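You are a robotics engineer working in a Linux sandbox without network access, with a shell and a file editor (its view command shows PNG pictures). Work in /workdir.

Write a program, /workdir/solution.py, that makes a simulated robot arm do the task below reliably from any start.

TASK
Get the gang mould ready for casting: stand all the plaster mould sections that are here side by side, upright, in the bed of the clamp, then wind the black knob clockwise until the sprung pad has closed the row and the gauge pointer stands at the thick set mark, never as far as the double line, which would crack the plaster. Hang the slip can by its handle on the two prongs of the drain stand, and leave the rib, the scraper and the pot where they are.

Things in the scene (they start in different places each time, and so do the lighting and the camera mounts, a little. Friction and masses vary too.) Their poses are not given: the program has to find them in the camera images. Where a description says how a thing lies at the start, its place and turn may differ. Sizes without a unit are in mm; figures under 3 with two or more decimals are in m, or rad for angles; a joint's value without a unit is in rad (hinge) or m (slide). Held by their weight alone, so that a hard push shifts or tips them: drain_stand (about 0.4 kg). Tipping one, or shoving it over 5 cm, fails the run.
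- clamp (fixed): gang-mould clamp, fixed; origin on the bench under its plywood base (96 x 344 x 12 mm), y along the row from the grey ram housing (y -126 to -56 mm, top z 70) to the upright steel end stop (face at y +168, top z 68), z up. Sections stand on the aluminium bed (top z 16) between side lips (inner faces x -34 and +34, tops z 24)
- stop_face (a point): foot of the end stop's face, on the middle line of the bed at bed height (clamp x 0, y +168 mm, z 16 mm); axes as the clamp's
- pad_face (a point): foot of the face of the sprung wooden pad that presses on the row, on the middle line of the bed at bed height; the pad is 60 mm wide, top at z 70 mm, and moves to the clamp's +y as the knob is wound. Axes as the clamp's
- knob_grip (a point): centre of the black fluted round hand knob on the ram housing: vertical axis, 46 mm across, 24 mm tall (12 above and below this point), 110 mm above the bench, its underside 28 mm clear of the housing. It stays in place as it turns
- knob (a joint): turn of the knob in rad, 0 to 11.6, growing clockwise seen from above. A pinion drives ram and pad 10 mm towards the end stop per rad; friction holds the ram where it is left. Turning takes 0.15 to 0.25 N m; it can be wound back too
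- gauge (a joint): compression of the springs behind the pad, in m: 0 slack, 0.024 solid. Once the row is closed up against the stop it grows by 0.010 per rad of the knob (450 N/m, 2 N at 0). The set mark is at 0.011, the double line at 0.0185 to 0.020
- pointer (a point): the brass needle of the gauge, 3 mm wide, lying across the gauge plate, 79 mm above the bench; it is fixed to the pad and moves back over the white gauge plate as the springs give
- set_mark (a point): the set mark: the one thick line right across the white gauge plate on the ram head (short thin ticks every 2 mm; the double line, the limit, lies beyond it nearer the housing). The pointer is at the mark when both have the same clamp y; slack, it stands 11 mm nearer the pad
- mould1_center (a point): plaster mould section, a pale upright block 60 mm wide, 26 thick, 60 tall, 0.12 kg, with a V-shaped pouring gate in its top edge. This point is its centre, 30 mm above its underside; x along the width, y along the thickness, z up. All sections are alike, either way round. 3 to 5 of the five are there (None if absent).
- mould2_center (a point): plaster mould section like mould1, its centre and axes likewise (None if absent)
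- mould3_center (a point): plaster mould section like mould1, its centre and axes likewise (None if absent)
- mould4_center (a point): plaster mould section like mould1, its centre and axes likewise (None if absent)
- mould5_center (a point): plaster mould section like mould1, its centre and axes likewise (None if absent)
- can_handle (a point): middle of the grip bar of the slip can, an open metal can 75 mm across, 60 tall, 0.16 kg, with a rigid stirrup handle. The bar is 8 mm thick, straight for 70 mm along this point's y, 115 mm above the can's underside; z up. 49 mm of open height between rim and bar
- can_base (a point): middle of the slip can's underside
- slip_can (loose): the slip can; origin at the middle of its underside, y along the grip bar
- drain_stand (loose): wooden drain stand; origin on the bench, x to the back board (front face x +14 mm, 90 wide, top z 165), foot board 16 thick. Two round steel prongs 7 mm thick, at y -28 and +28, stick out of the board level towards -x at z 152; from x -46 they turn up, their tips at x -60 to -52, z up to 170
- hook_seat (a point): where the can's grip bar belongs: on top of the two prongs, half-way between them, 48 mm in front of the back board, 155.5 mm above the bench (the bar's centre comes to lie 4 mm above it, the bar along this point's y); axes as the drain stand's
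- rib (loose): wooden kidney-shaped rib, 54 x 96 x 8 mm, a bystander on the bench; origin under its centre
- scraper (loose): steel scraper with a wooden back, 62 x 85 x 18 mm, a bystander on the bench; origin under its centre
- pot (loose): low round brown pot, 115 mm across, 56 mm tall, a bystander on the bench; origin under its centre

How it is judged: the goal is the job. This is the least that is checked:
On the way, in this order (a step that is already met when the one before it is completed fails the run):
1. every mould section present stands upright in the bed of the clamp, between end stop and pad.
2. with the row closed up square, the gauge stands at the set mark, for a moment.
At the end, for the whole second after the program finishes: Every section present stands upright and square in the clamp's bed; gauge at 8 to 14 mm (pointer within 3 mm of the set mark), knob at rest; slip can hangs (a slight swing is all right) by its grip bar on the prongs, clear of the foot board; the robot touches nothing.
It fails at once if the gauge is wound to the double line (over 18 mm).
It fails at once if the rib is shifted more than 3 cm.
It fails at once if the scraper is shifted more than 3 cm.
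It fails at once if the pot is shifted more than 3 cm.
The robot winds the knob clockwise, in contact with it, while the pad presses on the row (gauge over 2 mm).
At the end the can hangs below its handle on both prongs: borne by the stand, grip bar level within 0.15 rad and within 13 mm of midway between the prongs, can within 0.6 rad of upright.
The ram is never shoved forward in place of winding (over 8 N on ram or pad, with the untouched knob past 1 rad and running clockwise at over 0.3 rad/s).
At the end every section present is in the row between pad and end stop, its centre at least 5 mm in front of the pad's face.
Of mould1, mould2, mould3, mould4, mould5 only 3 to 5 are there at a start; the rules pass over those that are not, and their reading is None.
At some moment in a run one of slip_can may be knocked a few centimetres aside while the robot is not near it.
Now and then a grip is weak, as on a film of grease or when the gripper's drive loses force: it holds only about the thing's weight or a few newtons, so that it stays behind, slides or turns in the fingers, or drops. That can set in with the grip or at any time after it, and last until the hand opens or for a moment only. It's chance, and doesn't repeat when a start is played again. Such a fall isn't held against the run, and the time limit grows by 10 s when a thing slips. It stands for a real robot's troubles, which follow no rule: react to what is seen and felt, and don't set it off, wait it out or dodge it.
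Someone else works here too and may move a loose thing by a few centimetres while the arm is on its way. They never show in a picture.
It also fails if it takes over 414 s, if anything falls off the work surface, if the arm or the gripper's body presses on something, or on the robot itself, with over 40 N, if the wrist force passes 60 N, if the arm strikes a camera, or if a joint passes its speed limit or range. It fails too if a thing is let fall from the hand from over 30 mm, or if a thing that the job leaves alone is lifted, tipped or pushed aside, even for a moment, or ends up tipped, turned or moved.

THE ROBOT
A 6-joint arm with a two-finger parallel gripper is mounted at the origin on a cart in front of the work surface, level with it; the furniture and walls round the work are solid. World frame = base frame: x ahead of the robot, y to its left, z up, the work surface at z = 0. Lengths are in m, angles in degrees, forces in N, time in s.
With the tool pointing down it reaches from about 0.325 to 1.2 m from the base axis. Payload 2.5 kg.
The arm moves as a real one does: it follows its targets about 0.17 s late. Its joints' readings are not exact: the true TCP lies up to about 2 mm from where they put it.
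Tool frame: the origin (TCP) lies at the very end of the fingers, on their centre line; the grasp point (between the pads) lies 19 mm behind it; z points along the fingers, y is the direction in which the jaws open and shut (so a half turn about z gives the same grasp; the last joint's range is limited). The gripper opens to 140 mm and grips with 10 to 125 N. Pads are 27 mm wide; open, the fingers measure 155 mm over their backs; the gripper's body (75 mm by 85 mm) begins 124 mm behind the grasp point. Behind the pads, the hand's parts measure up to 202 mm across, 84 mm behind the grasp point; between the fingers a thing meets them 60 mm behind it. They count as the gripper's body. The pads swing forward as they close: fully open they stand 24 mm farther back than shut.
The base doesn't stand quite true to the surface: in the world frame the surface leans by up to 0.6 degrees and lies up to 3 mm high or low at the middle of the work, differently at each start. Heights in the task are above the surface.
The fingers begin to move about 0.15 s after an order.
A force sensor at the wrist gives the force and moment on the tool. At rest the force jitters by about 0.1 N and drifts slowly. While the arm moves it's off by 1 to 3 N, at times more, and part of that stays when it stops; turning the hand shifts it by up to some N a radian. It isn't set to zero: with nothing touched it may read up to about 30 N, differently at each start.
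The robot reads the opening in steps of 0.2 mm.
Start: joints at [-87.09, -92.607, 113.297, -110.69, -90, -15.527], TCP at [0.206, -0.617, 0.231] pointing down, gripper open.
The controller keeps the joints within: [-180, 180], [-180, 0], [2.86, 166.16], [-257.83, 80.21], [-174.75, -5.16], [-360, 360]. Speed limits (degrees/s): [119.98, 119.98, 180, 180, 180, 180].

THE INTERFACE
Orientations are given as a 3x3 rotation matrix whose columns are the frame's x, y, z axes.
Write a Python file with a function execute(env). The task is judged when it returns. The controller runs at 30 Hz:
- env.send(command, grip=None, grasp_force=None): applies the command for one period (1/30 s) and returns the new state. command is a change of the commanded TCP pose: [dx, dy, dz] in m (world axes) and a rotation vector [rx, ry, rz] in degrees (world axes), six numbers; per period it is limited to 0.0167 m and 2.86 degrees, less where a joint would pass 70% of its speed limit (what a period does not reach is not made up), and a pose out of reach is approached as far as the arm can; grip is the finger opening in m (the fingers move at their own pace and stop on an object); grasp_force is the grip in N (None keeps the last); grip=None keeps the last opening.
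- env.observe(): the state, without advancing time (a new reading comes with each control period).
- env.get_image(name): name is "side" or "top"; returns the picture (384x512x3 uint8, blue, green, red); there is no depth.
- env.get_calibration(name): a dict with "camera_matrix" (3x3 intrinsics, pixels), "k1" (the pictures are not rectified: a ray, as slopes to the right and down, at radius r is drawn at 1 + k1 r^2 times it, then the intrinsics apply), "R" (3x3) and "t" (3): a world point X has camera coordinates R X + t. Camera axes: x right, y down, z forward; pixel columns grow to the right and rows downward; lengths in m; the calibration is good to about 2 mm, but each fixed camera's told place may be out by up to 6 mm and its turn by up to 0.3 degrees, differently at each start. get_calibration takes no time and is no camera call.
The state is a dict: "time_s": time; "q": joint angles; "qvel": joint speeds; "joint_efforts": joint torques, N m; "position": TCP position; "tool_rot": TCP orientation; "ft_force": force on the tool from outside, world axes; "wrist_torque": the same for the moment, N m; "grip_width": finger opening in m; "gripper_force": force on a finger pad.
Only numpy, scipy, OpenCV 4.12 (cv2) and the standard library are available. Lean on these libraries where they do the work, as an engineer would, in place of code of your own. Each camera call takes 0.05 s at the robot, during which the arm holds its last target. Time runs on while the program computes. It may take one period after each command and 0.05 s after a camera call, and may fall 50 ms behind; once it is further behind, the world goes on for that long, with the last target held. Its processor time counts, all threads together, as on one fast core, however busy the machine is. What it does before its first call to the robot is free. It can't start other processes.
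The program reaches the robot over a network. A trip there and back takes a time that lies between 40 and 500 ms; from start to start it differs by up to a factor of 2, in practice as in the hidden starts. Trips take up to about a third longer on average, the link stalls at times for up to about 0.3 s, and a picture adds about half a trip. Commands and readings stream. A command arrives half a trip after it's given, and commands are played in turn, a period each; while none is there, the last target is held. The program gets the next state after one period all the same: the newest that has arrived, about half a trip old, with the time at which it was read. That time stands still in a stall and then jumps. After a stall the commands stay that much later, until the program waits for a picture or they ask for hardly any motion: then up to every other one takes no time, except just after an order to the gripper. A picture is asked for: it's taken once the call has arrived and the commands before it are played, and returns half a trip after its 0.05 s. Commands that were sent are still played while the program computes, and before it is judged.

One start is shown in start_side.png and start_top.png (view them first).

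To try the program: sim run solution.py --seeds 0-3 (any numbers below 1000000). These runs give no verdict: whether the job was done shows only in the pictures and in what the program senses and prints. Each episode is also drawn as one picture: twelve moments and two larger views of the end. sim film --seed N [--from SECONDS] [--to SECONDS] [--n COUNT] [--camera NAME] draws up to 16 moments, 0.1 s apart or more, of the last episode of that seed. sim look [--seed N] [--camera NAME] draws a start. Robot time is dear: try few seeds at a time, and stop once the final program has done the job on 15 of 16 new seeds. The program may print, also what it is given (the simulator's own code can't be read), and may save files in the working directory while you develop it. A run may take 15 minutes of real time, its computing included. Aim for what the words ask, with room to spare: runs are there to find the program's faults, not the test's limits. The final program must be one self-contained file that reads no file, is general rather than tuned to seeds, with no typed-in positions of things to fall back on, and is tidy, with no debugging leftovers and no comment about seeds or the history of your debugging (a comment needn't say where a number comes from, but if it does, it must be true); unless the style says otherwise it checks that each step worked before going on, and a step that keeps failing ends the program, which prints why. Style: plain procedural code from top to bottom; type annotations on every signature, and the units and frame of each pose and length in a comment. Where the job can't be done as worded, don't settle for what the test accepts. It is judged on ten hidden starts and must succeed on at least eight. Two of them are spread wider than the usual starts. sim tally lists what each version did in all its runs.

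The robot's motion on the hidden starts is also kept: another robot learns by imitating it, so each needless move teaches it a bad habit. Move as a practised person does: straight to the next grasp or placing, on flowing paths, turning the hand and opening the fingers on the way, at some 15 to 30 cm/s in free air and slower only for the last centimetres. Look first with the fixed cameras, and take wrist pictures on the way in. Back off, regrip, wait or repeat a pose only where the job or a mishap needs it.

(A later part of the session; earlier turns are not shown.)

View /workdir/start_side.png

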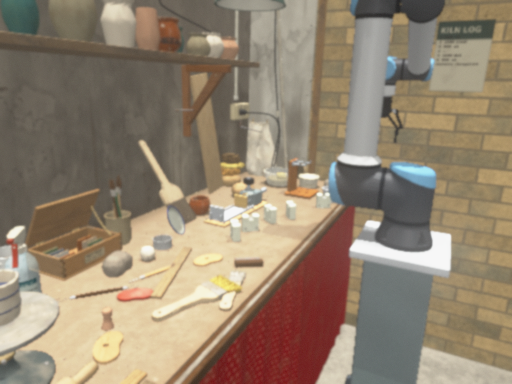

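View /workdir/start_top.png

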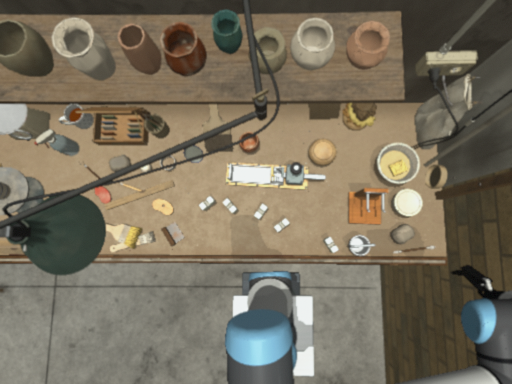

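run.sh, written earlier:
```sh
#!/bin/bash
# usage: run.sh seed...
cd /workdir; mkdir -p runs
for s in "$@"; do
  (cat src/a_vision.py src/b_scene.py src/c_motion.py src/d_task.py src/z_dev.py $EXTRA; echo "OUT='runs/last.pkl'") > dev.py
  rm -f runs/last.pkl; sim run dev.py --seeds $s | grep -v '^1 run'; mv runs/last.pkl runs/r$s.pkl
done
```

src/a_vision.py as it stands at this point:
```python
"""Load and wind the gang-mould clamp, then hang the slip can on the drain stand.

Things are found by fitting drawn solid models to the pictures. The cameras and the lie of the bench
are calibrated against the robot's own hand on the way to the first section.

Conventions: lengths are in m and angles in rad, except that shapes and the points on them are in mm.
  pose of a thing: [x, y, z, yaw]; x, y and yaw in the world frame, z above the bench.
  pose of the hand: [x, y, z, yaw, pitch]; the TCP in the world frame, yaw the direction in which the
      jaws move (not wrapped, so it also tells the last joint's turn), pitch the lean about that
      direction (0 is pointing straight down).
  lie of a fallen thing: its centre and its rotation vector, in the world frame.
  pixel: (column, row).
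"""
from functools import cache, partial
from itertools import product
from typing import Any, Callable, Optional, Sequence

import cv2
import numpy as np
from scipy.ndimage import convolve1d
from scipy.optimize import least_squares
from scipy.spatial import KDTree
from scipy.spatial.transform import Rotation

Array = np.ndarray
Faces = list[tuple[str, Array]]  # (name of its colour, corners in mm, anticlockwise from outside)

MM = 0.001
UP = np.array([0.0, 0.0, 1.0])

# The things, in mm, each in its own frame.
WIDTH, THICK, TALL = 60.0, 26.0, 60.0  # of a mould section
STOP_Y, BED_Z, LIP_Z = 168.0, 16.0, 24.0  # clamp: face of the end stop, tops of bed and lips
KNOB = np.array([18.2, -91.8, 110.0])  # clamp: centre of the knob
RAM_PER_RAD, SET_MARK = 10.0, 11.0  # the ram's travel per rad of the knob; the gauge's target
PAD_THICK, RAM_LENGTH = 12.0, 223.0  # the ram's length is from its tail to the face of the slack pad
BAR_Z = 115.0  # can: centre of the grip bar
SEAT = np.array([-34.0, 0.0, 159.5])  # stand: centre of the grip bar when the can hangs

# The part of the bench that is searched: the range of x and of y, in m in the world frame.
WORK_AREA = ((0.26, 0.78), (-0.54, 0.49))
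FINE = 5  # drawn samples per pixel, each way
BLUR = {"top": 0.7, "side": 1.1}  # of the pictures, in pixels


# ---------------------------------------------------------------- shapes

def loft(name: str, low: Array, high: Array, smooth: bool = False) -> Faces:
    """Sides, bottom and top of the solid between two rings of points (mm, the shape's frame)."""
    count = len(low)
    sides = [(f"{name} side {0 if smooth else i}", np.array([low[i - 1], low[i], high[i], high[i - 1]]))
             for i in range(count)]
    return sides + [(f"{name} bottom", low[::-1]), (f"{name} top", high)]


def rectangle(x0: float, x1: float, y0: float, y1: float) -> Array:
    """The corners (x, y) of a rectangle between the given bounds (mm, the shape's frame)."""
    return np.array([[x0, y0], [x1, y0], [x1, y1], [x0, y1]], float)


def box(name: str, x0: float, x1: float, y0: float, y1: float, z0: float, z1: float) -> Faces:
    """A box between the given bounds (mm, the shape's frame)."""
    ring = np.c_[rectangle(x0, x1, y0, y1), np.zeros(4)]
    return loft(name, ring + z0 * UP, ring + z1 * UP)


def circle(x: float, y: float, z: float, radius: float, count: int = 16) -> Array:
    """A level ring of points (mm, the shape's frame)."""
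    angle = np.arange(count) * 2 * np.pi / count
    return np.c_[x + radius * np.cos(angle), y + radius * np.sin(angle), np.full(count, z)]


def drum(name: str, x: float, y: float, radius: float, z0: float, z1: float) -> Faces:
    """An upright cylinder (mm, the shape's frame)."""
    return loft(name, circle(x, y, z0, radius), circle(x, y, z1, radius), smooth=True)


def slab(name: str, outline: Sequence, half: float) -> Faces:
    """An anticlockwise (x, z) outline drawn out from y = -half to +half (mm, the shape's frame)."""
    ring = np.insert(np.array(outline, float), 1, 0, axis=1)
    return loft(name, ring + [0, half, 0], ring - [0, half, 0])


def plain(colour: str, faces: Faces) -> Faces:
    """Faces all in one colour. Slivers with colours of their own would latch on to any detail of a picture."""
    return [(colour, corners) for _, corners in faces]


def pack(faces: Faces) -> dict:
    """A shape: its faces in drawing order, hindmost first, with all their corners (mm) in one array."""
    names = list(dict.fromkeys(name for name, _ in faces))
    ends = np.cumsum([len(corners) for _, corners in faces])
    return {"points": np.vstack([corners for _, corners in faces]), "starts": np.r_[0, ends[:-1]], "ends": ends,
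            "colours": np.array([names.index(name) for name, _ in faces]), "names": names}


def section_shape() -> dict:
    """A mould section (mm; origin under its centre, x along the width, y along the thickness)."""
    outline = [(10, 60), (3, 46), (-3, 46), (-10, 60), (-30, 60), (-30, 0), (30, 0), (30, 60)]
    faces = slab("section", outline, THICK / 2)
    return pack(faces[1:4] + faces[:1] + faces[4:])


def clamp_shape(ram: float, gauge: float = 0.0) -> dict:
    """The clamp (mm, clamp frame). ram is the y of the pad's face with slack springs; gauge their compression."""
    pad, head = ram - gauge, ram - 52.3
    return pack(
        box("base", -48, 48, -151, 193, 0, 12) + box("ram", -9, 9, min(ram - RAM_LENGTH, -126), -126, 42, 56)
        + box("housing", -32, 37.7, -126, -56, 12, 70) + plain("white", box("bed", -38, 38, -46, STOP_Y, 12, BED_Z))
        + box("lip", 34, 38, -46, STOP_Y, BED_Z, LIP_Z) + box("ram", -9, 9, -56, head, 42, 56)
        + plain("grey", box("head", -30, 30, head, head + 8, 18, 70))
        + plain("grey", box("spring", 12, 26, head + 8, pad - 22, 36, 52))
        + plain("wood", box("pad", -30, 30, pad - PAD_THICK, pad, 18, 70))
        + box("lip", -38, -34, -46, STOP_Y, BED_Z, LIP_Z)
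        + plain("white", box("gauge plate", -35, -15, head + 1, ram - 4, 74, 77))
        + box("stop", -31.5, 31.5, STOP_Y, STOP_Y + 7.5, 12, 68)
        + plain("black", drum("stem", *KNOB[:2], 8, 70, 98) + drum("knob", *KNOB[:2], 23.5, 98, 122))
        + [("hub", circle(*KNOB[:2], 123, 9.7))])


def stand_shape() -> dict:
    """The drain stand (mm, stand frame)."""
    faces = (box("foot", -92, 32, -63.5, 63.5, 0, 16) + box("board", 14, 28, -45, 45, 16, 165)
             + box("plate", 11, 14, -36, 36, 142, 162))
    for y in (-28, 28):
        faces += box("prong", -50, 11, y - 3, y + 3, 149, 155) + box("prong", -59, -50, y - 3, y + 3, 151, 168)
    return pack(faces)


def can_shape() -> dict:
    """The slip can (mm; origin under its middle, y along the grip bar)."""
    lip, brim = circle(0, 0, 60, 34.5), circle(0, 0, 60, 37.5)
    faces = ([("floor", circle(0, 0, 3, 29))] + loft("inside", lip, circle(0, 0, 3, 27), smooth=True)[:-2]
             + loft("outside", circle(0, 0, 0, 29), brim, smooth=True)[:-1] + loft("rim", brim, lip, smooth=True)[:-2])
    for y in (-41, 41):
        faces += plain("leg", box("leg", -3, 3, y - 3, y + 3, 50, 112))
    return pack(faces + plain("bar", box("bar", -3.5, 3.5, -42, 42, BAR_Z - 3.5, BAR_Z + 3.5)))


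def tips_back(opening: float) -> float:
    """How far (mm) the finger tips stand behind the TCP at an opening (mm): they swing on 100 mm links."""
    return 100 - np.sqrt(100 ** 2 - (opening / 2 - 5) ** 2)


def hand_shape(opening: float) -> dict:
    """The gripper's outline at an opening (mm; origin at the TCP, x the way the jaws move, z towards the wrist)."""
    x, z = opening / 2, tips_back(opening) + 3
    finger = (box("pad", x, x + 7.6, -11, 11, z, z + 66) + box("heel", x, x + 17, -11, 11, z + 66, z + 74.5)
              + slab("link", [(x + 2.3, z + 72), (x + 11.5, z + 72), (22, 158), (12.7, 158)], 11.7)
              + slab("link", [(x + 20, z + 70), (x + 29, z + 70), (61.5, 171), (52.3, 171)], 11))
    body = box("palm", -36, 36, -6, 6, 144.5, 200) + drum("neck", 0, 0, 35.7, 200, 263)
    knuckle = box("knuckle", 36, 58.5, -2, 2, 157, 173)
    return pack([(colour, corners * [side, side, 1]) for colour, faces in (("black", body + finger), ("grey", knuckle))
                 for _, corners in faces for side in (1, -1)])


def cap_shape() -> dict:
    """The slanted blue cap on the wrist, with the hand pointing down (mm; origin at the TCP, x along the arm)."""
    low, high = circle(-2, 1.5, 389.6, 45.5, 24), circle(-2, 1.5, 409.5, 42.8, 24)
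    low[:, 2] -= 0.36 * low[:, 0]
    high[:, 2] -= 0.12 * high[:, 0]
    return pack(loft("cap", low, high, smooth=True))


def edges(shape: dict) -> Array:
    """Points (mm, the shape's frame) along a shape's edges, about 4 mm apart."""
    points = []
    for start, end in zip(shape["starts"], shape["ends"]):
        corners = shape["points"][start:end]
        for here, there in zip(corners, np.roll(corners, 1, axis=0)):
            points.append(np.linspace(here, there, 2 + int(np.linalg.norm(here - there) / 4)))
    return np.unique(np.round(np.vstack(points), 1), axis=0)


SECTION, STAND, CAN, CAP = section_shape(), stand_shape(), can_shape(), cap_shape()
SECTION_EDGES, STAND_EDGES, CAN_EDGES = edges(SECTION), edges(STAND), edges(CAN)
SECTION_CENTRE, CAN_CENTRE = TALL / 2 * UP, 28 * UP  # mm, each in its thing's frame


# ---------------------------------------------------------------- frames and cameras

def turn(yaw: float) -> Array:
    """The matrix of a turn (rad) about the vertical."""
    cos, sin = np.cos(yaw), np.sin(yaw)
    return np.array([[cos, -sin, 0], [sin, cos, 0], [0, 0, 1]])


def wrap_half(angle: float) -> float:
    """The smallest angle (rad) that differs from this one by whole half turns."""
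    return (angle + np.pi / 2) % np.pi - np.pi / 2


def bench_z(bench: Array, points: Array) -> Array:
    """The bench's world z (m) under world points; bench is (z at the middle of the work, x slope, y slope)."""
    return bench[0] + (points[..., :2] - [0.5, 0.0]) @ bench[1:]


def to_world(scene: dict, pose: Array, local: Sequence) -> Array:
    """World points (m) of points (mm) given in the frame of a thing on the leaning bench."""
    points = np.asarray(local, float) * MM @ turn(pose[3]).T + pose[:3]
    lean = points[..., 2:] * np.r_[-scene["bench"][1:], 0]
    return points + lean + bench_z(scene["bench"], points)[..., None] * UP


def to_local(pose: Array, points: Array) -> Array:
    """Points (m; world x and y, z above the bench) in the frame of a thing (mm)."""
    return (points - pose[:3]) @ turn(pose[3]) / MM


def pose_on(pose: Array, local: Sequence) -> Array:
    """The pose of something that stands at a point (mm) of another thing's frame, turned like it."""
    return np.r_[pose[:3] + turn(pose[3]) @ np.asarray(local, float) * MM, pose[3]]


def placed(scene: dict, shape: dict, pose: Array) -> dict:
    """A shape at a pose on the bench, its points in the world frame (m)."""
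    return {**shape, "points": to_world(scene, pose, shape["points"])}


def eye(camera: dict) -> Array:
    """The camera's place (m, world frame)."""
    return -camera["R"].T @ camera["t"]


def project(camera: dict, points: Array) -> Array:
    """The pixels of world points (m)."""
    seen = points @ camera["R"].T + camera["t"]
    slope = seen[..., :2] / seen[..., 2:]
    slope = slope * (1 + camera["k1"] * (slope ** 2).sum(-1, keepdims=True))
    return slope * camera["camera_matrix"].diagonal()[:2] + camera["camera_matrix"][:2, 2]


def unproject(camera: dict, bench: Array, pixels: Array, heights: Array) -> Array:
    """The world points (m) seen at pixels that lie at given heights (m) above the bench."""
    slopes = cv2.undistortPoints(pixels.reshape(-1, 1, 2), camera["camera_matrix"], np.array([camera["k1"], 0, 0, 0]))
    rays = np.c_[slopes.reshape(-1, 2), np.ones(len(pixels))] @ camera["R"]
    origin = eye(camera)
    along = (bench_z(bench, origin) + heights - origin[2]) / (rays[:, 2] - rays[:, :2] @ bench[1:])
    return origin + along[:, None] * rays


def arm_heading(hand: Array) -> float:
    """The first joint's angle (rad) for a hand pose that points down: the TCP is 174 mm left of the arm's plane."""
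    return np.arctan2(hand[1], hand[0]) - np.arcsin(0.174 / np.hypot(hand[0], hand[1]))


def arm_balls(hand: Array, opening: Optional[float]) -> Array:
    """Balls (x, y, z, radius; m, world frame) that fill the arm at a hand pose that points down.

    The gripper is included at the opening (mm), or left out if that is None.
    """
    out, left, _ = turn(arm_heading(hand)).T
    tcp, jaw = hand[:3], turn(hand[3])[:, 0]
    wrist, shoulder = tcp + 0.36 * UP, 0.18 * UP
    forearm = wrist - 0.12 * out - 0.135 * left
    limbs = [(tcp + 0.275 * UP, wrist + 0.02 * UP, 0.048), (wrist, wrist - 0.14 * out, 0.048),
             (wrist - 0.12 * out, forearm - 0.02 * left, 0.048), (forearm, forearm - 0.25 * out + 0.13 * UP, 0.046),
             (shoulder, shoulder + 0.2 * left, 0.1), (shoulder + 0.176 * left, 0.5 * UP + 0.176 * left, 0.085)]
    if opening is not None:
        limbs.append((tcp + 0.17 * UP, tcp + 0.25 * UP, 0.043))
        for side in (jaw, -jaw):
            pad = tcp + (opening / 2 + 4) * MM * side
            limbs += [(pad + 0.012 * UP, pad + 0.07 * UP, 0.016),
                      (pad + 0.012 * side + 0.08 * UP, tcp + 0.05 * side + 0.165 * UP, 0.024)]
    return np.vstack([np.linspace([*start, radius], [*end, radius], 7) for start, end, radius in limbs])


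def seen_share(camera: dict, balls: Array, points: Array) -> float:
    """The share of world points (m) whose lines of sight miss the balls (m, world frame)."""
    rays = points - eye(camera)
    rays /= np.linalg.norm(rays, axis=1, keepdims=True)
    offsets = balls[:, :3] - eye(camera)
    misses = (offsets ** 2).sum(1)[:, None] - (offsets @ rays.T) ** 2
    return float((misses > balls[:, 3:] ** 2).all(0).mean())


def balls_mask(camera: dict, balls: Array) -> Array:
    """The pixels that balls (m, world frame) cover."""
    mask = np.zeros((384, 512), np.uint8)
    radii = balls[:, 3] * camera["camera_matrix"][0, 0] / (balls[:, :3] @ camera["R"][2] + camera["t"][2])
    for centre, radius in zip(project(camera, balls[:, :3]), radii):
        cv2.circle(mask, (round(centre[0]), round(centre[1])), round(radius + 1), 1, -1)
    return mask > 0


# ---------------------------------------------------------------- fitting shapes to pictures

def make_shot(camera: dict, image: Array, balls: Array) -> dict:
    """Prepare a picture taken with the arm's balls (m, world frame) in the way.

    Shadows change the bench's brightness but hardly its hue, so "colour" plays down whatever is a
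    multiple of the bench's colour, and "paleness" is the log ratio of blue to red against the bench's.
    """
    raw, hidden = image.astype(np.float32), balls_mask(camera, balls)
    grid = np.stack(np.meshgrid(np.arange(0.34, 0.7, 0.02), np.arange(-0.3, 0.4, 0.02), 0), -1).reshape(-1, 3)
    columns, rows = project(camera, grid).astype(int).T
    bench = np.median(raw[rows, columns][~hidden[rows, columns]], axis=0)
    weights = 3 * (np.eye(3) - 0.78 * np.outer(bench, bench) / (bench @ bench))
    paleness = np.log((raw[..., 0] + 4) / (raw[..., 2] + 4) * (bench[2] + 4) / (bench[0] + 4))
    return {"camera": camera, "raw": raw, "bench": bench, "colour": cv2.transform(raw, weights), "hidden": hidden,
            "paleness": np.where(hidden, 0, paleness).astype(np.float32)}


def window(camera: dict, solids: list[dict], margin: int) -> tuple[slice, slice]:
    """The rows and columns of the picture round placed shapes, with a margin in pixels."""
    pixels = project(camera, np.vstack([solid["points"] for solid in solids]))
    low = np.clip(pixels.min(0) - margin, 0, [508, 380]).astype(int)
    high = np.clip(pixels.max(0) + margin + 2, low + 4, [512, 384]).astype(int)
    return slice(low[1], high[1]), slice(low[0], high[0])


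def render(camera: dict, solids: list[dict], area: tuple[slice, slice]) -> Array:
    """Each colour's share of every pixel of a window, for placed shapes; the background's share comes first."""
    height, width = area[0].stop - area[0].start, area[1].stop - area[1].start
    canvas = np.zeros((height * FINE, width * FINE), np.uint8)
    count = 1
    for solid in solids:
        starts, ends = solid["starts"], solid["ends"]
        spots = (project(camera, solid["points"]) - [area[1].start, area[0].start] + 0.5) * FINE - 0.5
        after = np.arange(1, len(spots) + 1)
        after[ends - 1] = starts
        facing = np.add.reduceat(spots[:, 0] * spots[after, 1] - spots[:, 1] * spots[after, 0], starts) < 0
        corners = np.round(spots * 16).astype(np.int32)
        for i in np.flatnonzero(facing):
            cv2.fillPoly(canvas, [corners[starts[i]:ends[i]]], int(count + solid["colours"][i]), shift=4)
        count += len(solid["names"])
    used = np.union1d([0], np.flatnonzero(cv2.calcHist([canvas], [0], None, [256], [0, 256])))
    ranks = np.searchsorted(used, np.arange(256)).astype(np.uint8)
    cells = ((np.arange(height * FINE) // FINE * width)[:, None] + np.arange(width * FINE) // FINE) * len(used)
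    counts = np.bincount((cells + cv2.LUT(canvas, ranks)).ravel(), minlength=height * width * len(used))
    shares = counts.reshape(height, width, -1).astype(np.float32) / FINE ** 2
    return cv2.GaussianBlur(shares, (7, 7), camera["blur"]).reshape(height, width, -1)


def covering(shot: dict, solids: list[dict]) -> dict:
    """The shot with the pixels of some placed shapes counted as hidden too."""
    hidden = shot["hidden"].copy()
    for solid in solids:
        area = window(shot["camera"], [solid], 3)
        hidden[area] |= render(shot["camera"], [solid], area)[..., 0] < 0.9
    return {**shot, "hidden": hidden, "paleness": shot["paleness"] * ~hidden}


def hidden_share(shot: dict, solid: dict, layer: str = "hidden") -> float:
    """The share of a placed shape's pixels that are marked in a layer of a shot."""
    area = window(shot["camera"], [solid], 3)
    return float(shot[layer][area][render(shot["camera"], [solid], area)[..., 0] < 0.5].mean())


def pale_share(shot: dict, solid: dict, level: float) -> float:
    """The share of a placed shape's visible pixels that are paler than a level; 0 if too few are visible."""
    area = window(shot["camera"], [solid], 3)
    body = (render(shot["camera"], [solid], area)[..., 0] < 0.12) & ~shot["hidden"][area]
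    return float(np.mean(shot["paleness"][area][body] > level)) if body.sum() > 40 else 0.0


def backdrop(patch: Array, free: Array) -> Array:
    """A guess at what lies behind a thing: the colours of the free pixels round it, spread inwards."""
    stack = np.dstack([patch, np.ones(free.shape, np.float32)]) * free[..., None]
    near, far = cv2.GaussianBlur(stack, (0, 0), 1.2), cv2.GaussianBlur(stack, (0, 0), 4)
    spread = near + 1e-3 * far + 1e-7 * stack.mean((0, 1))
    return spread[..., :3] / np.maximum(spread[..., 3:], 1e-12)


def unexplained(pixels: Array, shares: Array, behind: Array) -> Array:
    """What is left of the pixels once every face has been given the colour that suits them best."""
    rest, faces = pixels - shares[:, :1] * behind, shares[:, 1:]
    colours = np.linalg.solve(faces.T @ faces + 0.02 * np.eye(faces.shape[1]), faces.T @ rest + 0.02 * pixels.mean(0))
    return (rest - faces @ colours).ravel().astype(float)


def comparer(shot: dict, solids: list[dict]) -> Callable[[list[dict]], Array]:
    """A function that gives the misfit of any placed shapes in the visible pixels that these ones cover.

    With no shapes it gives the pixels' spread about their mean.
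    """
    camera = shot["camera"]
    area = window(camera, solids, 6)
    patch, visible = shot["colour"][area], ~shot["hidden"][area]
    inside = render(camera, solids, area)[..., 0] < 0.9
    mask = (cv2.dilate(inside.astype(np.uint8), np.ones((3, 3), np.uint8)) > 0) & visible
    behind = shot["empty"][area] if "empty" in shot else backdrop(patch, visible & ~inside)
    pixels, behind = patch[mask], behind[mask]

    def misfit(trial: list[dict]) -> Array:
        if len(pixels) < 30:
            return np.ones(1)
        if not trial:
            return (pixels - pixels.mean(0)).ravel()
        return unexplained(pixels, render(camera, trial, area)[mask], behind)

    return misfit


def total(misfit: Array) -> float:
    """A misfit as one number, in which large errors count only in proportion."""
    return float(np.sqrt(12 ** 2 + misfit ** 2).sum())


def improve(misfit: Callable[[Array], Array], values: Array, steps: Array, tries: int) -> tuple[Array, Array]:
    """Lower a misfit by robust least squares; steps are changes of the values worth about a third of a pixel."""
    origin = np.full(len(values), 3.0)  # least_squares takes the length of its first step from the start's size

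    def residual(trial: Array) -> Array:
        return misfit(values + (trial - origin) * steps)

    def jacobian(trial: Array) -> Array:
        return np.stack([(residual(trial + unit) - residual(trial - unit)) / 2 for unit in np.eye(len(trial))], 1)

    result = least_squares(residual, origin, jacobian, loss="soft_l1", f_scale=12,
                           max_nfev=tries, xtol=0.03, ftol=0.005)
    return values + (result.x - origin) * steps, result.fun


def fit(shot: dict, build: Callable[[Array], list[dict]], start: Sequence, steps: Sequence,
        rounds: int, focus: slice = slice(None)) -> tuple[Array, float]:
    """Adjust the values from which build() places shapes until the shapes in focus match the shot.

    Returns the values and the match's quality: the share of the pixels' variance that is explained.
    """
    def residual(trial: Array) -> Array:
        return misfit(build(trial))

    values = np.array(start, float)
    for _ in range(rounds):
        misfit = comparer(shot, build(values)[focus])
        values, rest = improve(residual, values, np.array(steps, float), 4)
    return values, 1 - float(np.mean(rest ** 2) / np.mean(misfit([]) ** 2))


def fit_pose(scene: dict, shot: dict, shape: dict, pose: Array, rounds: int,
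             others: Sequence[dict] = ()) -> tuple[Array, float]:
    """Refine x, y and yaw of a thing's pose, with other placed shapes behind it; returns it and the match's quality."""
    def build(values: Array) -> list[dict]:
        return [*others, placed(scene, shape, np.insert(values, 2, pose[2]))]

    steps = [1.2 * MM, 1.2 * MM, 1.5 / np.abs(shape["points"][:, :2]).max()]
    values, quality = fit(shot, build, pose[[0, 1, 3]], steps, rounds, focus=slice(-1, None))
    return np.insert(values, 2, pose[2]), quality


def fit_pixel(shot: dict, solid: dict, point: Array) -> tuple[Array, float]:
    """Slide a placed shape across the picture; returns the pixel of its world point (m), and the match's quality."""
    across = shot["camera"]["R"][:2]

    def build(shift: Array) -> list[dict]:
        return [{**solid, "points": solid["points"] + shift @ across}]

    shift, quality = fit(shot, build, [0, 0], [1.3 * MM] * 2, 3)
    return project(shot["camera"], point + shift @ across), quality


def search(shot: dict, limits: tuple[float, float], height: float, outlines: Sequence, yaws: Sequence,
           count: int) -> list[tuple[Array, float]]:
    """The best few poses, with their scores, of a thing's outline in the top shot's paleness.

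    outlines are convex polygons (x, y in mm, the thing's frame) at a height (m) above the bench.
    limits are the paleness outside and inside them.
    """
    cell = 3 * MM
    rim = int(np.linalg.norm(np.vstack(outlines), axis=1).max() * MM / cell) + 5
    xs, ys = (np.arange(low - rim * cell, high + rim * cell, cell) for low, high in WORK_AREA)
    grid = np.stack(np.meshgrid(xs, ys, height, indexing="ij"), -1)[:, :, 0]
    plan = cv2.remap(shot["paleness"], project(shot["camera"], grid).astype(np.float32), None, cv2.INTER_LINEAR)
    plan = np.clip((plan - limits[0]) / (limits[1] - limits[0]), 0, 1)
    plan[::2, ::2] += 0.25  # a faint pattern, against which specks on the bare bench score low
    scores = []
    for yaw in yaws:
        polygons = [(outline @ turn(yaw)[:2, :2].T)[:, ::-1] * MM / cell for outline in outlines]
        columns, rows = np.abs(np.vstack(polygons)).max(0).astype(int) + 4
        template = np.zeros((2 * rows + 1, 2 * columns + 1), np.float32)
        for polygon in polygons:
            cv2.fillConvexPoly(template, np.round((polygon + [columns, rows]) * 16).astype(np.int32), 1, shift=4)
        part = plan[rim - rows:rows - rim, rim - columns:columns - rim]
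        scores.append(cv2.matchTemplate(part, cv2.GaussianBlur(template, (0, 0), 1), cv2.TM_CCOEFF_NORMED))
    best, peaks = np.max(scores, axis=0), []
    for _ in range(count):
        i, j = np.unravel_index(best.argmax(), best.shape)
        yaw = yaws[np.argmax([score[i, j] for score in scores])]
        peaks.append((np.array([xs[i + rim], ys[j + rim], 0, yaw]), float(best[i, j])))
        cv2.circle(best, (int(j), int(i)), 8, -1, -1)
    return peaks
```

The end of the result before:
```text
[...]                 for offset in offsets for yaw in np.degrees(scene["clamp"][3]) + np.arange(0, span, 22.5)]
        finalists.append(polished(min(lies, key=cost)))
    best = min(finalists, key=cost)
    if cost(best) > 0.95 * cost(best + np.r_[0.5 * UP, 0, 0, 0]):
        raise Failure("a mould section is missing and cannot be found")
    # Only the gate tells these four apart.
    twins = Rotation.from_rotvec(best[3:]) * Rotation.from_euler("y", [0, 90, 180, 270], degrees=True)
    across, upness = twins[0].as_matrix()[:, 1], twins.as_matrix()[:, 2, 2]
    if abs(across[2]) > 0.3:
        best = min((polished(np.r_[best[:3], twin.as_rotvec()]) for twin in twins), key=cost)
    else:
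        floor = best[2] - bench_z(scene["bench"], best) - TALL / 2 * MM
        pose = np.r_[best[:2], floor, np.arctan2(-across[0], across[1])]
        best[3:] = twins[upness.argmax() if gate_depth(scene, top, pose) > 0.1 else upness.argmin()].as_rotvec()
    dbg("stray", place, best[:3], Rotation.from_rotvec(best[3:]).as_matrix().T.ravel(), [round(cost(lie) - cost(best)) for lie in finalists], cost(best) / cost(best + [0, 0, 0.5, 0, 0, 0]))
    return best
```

```bash
cd /workdir && sed -n 205,275p src/d_task.py; cat src/c_motion.py; grep -n "def search" -A40 src/a_vision.py; grep -n "def to_local" -A6 src/a_vision.py; cat run.sh show.py pk.py
```

```text

def porch(scene: dict) -> Array:
    """The world point (m) on the bench beside the bed from which the next section is led in."""
    return to_world(scene, scene["clamp"], (PORCH_X, next_slot(scene)[0], 0))


def bed_yaw(scene: dict, near: float) -> float:
    """The hand's yaw (rad) over the bed that is nearest to a yaw."""
    return hand_at(scene["clamp"][:3], scene["clamp"][3], near)[3]


def section_grasp(rig: dict, scene: dict, pose: Array) -> tuple[Array, float, float]:
    """The hand pose for a section, across its width, with the opening and the room that this leaves (mm).

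    Its yaw is chosen for the least turning on the way there, to the bed, and later to the knob.
    """
    def turning(hand: Array) -> float:
        at_bed = bed_yaw(scene, hand[3])
        to_knob = max(winding_yaw(scene) - at_bed, 0)
        return abs(hand[3] - rig["hand"][3]) + abs(at_bed - hand[3]) + to_knob / len(scene["loose"])

    point, points = to_world(scene, pose, (0, 0, HANG)), obstacles(scene, pose)
    hand = min((hand_at(point, pose[3], rig["hand"][3] + half) for half in (0, np.pi, -np.pi)), key=turning)
    for opening in (84.0, 78.0, 73.0, 69.0):
        room = hand_room(points, hand, opening)
        if room > (opening - WIDTH) / 2 - 3:
            break
    return hand, opening, room


def is_near_can(rig: dict, scene: dict, pose: Array) -> bool:
    """Whether a knock could put the can in the way of the hand at a section."""
    goal, opening, _ = section_grasp(rig, scene, pose)
    return hand_room(to_world(scene, scene["can"], CAN_EDGES), goal, opening) < 65


def choose_section(rig: dict, scene: dict) -> Array:
    """The pose of the section to fetch next: one with room for the fingers, a free way to the bed and a short trip.

    Those near the can go first, while its place is freshly known.
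    """
    def cost(pose: Array) -> float:
        _, _, room = section_grasp(rig, scene, pose)
        is_blocked = skyline(obstacles(scene, pose), pose, porch(scene), 0.045) > 0.035
        trip = np.linalg.norm(pose[:2] - rig["hand"][:2]) - 0.5 * np.linalg.norm(pose[:2] - porch(scene)[:2])
        return trip + 0.15 * is_blocked + 0.1 * max(6 - room, 0) - 0.8 * is_near_can(rig, scene, pose)

    return min(scene["loose"], key=cost)


def behind_others(scene: dict, shot: dict, pose: Array) -> dict:
    """A side shot in which the sections that stand in front of the one at a pose count as hidden."""
    def distance(thing: Array) -> float:
        return float(np.linalg.norm(thing[:3] - eye(shot["camera"])))

    nearer = [other for other in scene["loose"] if distance(other) < distance(pose)]
    return covering(shot, [placed(scene, SECTION, other) for other in nearer])


def is_in_sight(scene: dict, shot: dict, pose: Array) -> bool:
    """Whether a side shot shows enough of the section at a pose to check its place."""
    return hidden_share(behind_others(scene, shot, pose), placed(scene, SECTION, pose)) < 0.45


def reach_section(rig: dict, scene: dict, pose: Array) -> Optional[Array]:
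    """Bring the open hand close to a section and make sure of its place; returns its pose, or None if it is gone.

    From straight above it only the side camera sees it. If that view is blocked, or shows that it or a close
    neighbour has been moved, or the can nearby must be seen too, the top camera looks past the hand.
    """
    if any(pose is seen for seen in scene["just_seen"]) and np.linalg.norm(pose[:2] - rig["hand"][:2]) < 0.16:

# ---------------------------------------------------------------- moving the arm

PERIOD = 1 / 30  # s
FAST, NEAR, SLOW = 0.28, 0.12, 0.04  # m/s: in free air, beside things, and over the last millimetres
SPIN = np.radians(78)  # rad/s of the hand
LIGHT_GRIP, KNOB_GRIP = 10.0, 15.0  # N; the arm is stiff and the link slow, so only a light grip lets things give

Legs = list[tuple[Array, float]]  # hand poses, each with the speed (m/s) of the leg that leads to it


def hand_matrix(hand: Array) -> Array:
    """The orientation of a hand pose (world frame): x the way the jaws move, z from the TCP towards the wrist."""
    return Rotation.from_euler("xz", [hand[4], hand[3]]).as_matrix()


def last_joint(hand: Array) -> float:
    """The last joint's angle (rad) for a hand pose that points down."""
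    return arm_heading(hand) - hand[3] - np.pi / 2


def sensed_hand(state: dict) -> Array:
    """The hand pose that a state reports, for a hand that points down."""
    yaw = np.arctan2(state["tool_rot"][1, 1], state["tool_rot"][0, 1])
    joints = np.radians(state["q"])
    turns = np.round((joints[0] - joints[5] - np.pi / 2 - yaw) / (2 * np.pi))
    return np.r_[state["position"], yaw + 2 * np.pi * turns, 0]


def hand_at(point: Array, yaw: float, near: float, limit: float = np.radians(330)) -> Array:
    """The downward hand pose at a world point (m) with its jaws along a yaw (rad).

    It is turned least from the yaw near, with the last joint within a limit (rad).
    """
    hand = np.r_[point, near + wrap_half(yaw - near), 0]
    while abs(last_joint(hand)) > limit:
        hand[3] += np.pi * np.sign(last_joint(hand))
    return hand


def raised(hand: Array, height: float) -> Array:
    """The hand pose with the TCP at another world z (m)."""
    return np.r_[hand[:2], height, hand[3:]]


def width(rig: dict) -> float:
    """The opening of the fingers as last read (mm)."""
    return rig["state"]["grip_width"] / MM


def step(rig: dict, hand: Array) -> dict:
    """Command a hand pose for one period, with the rig's opening (mm) and grip (N); returns the newest state."""
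    rotation = Rotation.from_matrix(hand_matrix(hand) @ hand_matrix(rig["hand"]).T).as_rotvec(degrees=True)
    rig["state"] = rig["env"].send([*(hand[:3] - rig["hand"][:3]), *rotation], rig["opening"] * MM, rig["grip"])
    rig["hand"] = hand.copy()
    rig["felt"].append(rig["state"])
    return rig["state"]


def pause(rig: dict, seconds: float) -> None:
    """Hold the hand still."""
    for _ in range(round(seconds / PERIOD)):
        step(rig, rig["hand"])


def settle(rig: dict) -> None:
    """Wait until the arm is nearly there: by the time a call for a picture has reached it, it is at rest."""
    pause(rig, 0.2)
    for _ in range(60):
        error = sensed_hand(rig["state"]) - rig["hand"]
        if np.linalg.norm(error[:3]) < 0.015 and abs(error[3]) < 0.1:
            return
        step(rig, rig["hand"])
    raise Failure("the arm does not reach the pose it was sent to")


def travel(rig: dict, legs: Legs, keep: float = 0.0, opening: Optional[float] = None) -> bool:
    """Flow along legs, rounding the corners; once the first is done, the fingers go to an opening (mm) if given.

    Brakes and returns False if the wrist feels a collision or the fingers close to less than keep (mm).
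    """
    poses = np.array([rig["hand"]] + [hand for hand, _ in legs])
    changes = np.diff(poses, axis=0)
    times = np.maximum(np.linalg.norm(changes[:, :3], axis=1) / [speed for _, speed in legs],
                       np.linalg.norm(changes[:, 3:], axis=1) / SPIN)
    knots = np.r_[0, np.cumsum(times + 1e-6)]
    ticks = np.arange(-4, knots[-1] / PERIOD + 6) * PERIOD
    path = np.stack([np.interp(ticks, knots, column) for column in poses.T], 1)
    path = convolve1d(path, np.hanning(13) / np.hanning(13).sum(), axis=0, mode="nearest")
    for tick, hand in zip(ticks, path):
        if opening is not None and tick > knots[1] + 0.1:
            rig["opening"] = opening
        stride = hand - rig["hand"]
        force = step(rig, hand)["ft_force"] - rig["calm"]
        if np.linalg.norm(force) > 45 or width(rig) < keep:
            dbg("brake", rig["state"]["time_s"], force, width(rig))
            for share in (0.7, 0.4, 0.2):
                step(rig, rig["hand"] + share * stride)
            return False
    return True


def move(rig: dict, legs: Legs, opening: Optional[float] = None) -> None:
    """Travel with the empty hand, setting the fingers to an opening (mm) on the way if one is given."""
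    if not travel(rig, legs, opening=opening):
        raise Failure("the hand ran into something on its way")


def close_fingers(rig: dict, creep: Sequence = ()) -> float:
    """Close the fingers lightly until they come to rest; returns their opening (mm).

    On the way they are sent through the openings (mm) in creep, a period each.
    """
    rig["grip"], rig["felt"] = LIGHT_GRIP, []
    for opening in (*creep, *np.zeros(75)):
        rig["opening"] = opening
        state = step(rig, rig["hand"])
        earlier = [old["grip_width"] / MM for old in rig["felt"] if old["time_s"] < state["time_s"] - 0.06]
        is_still = bool(earlier) and abs(earlier[-1] - width(rig)) < 0.5
        if is_still and (state["gripper_force"] > 0.3 or width(rig) < 1):
            break
    rig["opening"] = 0.0
    return width(rig)


def open_fingers(rig: dict, opening: float) -> None:
    """Let go: open to an opening (mm) and give the fingers the time they need to come free."""
    rig["opening"] = opening
    pause(rig, 0.25)


# ---------------------------------------------------------------- keeping clear of things

def obstacles(scene: dict, without: Optional[Array] = None) -> Array:
    """World points (m) on the edges of all known things, except the one with a given pose."""
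    things = [(SECTION_EDGES, pose) for pose in scene["loose"] + row_poses(scene)]
    things += [(clamp_edges(round(scene["ram"])), scene["clamp"]), (STAND_EDGES, scene["stand"]),
               (CAN_EDGES, scene["can"])]
    return np.vstack([to_world(scene, pose, points) for points, pose in things if pose is not without])


@cache
def clamp_edges(ram: int) -> Array:
    """Points (mm, clamp frame) along the clamp's edges, with the pad's face at a clamp y (mm)."""
    return edges(clamp_shape(ram))


def hand_room(points: Array, hand: Array, opening: float) -> float:
    """The gap (mm) between world points (m) and the hand with its way out, at a hand pose and an opening (mm)."""
    x, y, z = ((points - hand[:3]) @ hand_matrix(hand) / MM).T
    tips = tips_back(opening)
    parts = [(opening / 2 + 8, 14, tips), (opening / 2 + 31, 19, tips + 60), (70, 45, 140)]  # mm: half sizes, start
    gaps = [np.max([abs(x) - half_x, abs(y) - half_y, start - z], axis=0) for half_x, half_y, start in parts]
    return float(np.min(gaps))


def skyline(points: Array, start: Array, end: Array, radius: float) -> float:
    """The greatest world z (m) of the world points (m) within a radius (m) of the way between two places in plan."""
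    way = end[:2] - start[:2]
    along = np.clip((points[:, :2] - start[:2]) @ way / max(way @ way, 1e-9), 0, 1)
    near = np.linalg.norm(points[:, :2] - start[:2] - along[:, None] * way, axis=1) < radius
    return float(points[near, 2].max(initial=0))


def cruise_z(points: Array, start: Array, end: Array) -> float:
    """The TCP's world z (m) at which the empty hand clears the world points (m) between two hand poses."""
    return max(skyline(points, start, end, 0.06) + 0.02, skyline(points, start, end, 0.085) - 0.045, 0.085)


def bridge(stations: Array, needed: Callable[[Array, Array], float]) -> Array:
    """Hand poses raised to the world z (m) that is needed between the neighbours of each, with no dips between."""
    heights = [max(station[2], needed(before, station), needed(station, after))
               for before, station, after in zip([stations[0], *stations], stations, [*stations[1:], stations[-1]])]
    heights = np.minimum(np.maximum.accumulate(heights), np.maximum.accumulate(heights[::-1])[::-1])
    return np.c_[stations[:, :2], heights, stations[:, 3:]]


def over(rig: dict, points: Array, goal: Array) -> Legs:
    """Legs that take the empty hand up, over the world points (m), and to a hand pose above the things there."""
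    here = rig["hand"]
    stations = np.linspace(raised(here, max(here[2], cruise_z(points, here, here))), goal, 7)
    return [(station, FAST) for station in (*bridge(stations, partial(cruise_z, points))[:-1], goal)]


def hover(points: Array, goal: Array, top: float) -> Array:
    """The hand pose from which to go down to a goal pose round a thing whose top is at world z top (m)."""
    return raised(goal, max(top + 0.022, cruise_z(points, goal, goal)))


def descend(rig: dict, points: Array, goal: Array, top: float, opening: float) -> None:
    """Take the hand over the world points (m) and down to a goal pose.

    The fingers go, at an opening (mm), round a thing whose top is at world z top (m).
    """
    rig["opening"] = opening
    above = hover(points, goal, top)
    legs = over(rig, points, above) if np.linalg.norm(above[:2] - rig["hand"][:2]) > 0.01 else []
    move(rig, legs + [(raised(goal, top + 0.01), 0.18), (goal, NEAR)])

453:def search(shot: dict, limits: tuple[float, float], height: float, outlines: Sequence, yaws: Sequence,
454-           count: int) -> list[tuple[Array, float]]:
455-    """The best few poses, with their scores, of a thing's outline in the top shot's paleness.
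456-
457-    outlines are convex polygons (x, y in mm, the thing's frame) at a height (m) above the bench.
458-    limits are the paleness outside and inside them.
459-    """
460-    cell = 3 * MM
461-    rim = int(np.linalg.norm(np.vstack(outlines), axis=1).max() * MM / cell) + 5
462-    xs, ys = (np.arange(low - rim * cell, high + rim * cell, cell) for low, high in WORK_AREA)
463-    grid = np.stack(np.meshgrid(xs, ys, height, indexing="ij"), -1)[:, :, 0]
464-    plan = cv2.remap(shot["paleness"], project(shot["camera"], grid).astype(np.float32), None, cv2.INTER_LINEAR)
465-    plan = np.clip((plan - limits[0]) / (limits[1] - limits[0]), 0, 1)
466-    plan[::2, ::2] += 0.25  # a faint pattern, against which specks on the bare bench score low
467-    scores = []
468-    for yaw in yaws:
469-        polygons = [(outline @ turn(yaw)[:2, :2].T)[:, ::-1] * MM / cell for outline in outlines]
470-        columns, rows = np.abs(np.vstack(polygons)).max(0).astype(int) + 4
471-        template = np.zeros((2 * rows + 1, 2 * columns + 1), np.float32)
472-        for polygon in polygons:
473-            cv2.fillConvexPoly(template, np.round((polygon + [columns, rows]) * 16).astype(np.int32), 1, shift=4)
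474-        part = plan[rim - rows:rows - rim, rim - columns:columns - rim]
475-        scores.append(cv2.matchTemplate(part, cv2.GaussianBlur(template, (0, 0), 1), cv2.TM_CCOEFF_NORMED))
476-    best, peaks = np.max(scores, axis=0), []
477-    for _ in range(count):
478-        i, j = np.unravel_index(best.argmax(), best.shape)
479-        yaw = yaws[np.argmax([score[i, j] for score in scores])]
480-        peaks.append((np.array([xs[i + rim], ys[j + rim], 0, yaw]), float(best[i, j])))
481-        cv2.circle(best, (int(j), int(i)), 8, -1, -1)
482-    return peaks
483-
205:def to_local(pose: Array, points: Array) -> Array:
206-    """Points (m; world x and y, z above the bench) in the frame of a thing (mm)."""
207-    return (points - pose[:3]) @ turn(pose[3]) / MM
208-
209-
210-def pose_on(pose: Array, local: Sequence) -> Array:
211-    """The pose of something that stands at a point (mm) of another thing's frame, turned like it."""
#!/bin/bash
# usage: run.sh seed...
cd /workdir; mkdir -p runs
for s in "$@"; do
  (cat src/a_vision.py src/b_scene.py src/c_motion.py src/d_task.py src/z_dev.py $EXTRA; echo "OUT='runs/last.pkl'") > dev.py
  rm -f runs/last.pkl; sim run dev.py --seeds $s | grep -v '^1 run'; mv runs/last.pkl runs/r$s.pkl
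done
import pickle,sys,numpy as np
np.set_printoptions(precision=3,suppress=True,linewidth=220)
r=pickle.load(open(f'runs/r{sys.argv[1]}.pkl','rb')); skip=sys.argv[2].split(',') if len(sys.argv)>2 else ['calib','sec']
for d in r['dbg']:
    if d[1] not in skip: print(round(d[0],1),*[round(float(x),3) if isinstance(x,(float,np.floating)) else x for x in d[1:]])
import pickle,sys,numpy as np,cv2
r=pickle.load(open(f'runs/r{sys.argv[1]}.pkl','rb'))
P=r['pics'];P=[P[int(i)] for i in sys.argv[2].split(',')] if len(sys.argv)>2 else P
ims=[]
for p in P:
    o=cv2.resize(p['image'][120:290,150:410],None,fx=2.5,fy=2.5,interpolation=cv2.INTER_CUBIC);cv2.putText(o,f"{p['t']:.1f}",(5,20),0,.7,(0,0,255),2);ims.append(o)
ims+=[ims[0]*0]*(-len(ims)%3)
cv2.imwrite('m.png',np.vstack([np.hstack(ims[i:i+3]) for i in range(0,len(ims),3)]))
```

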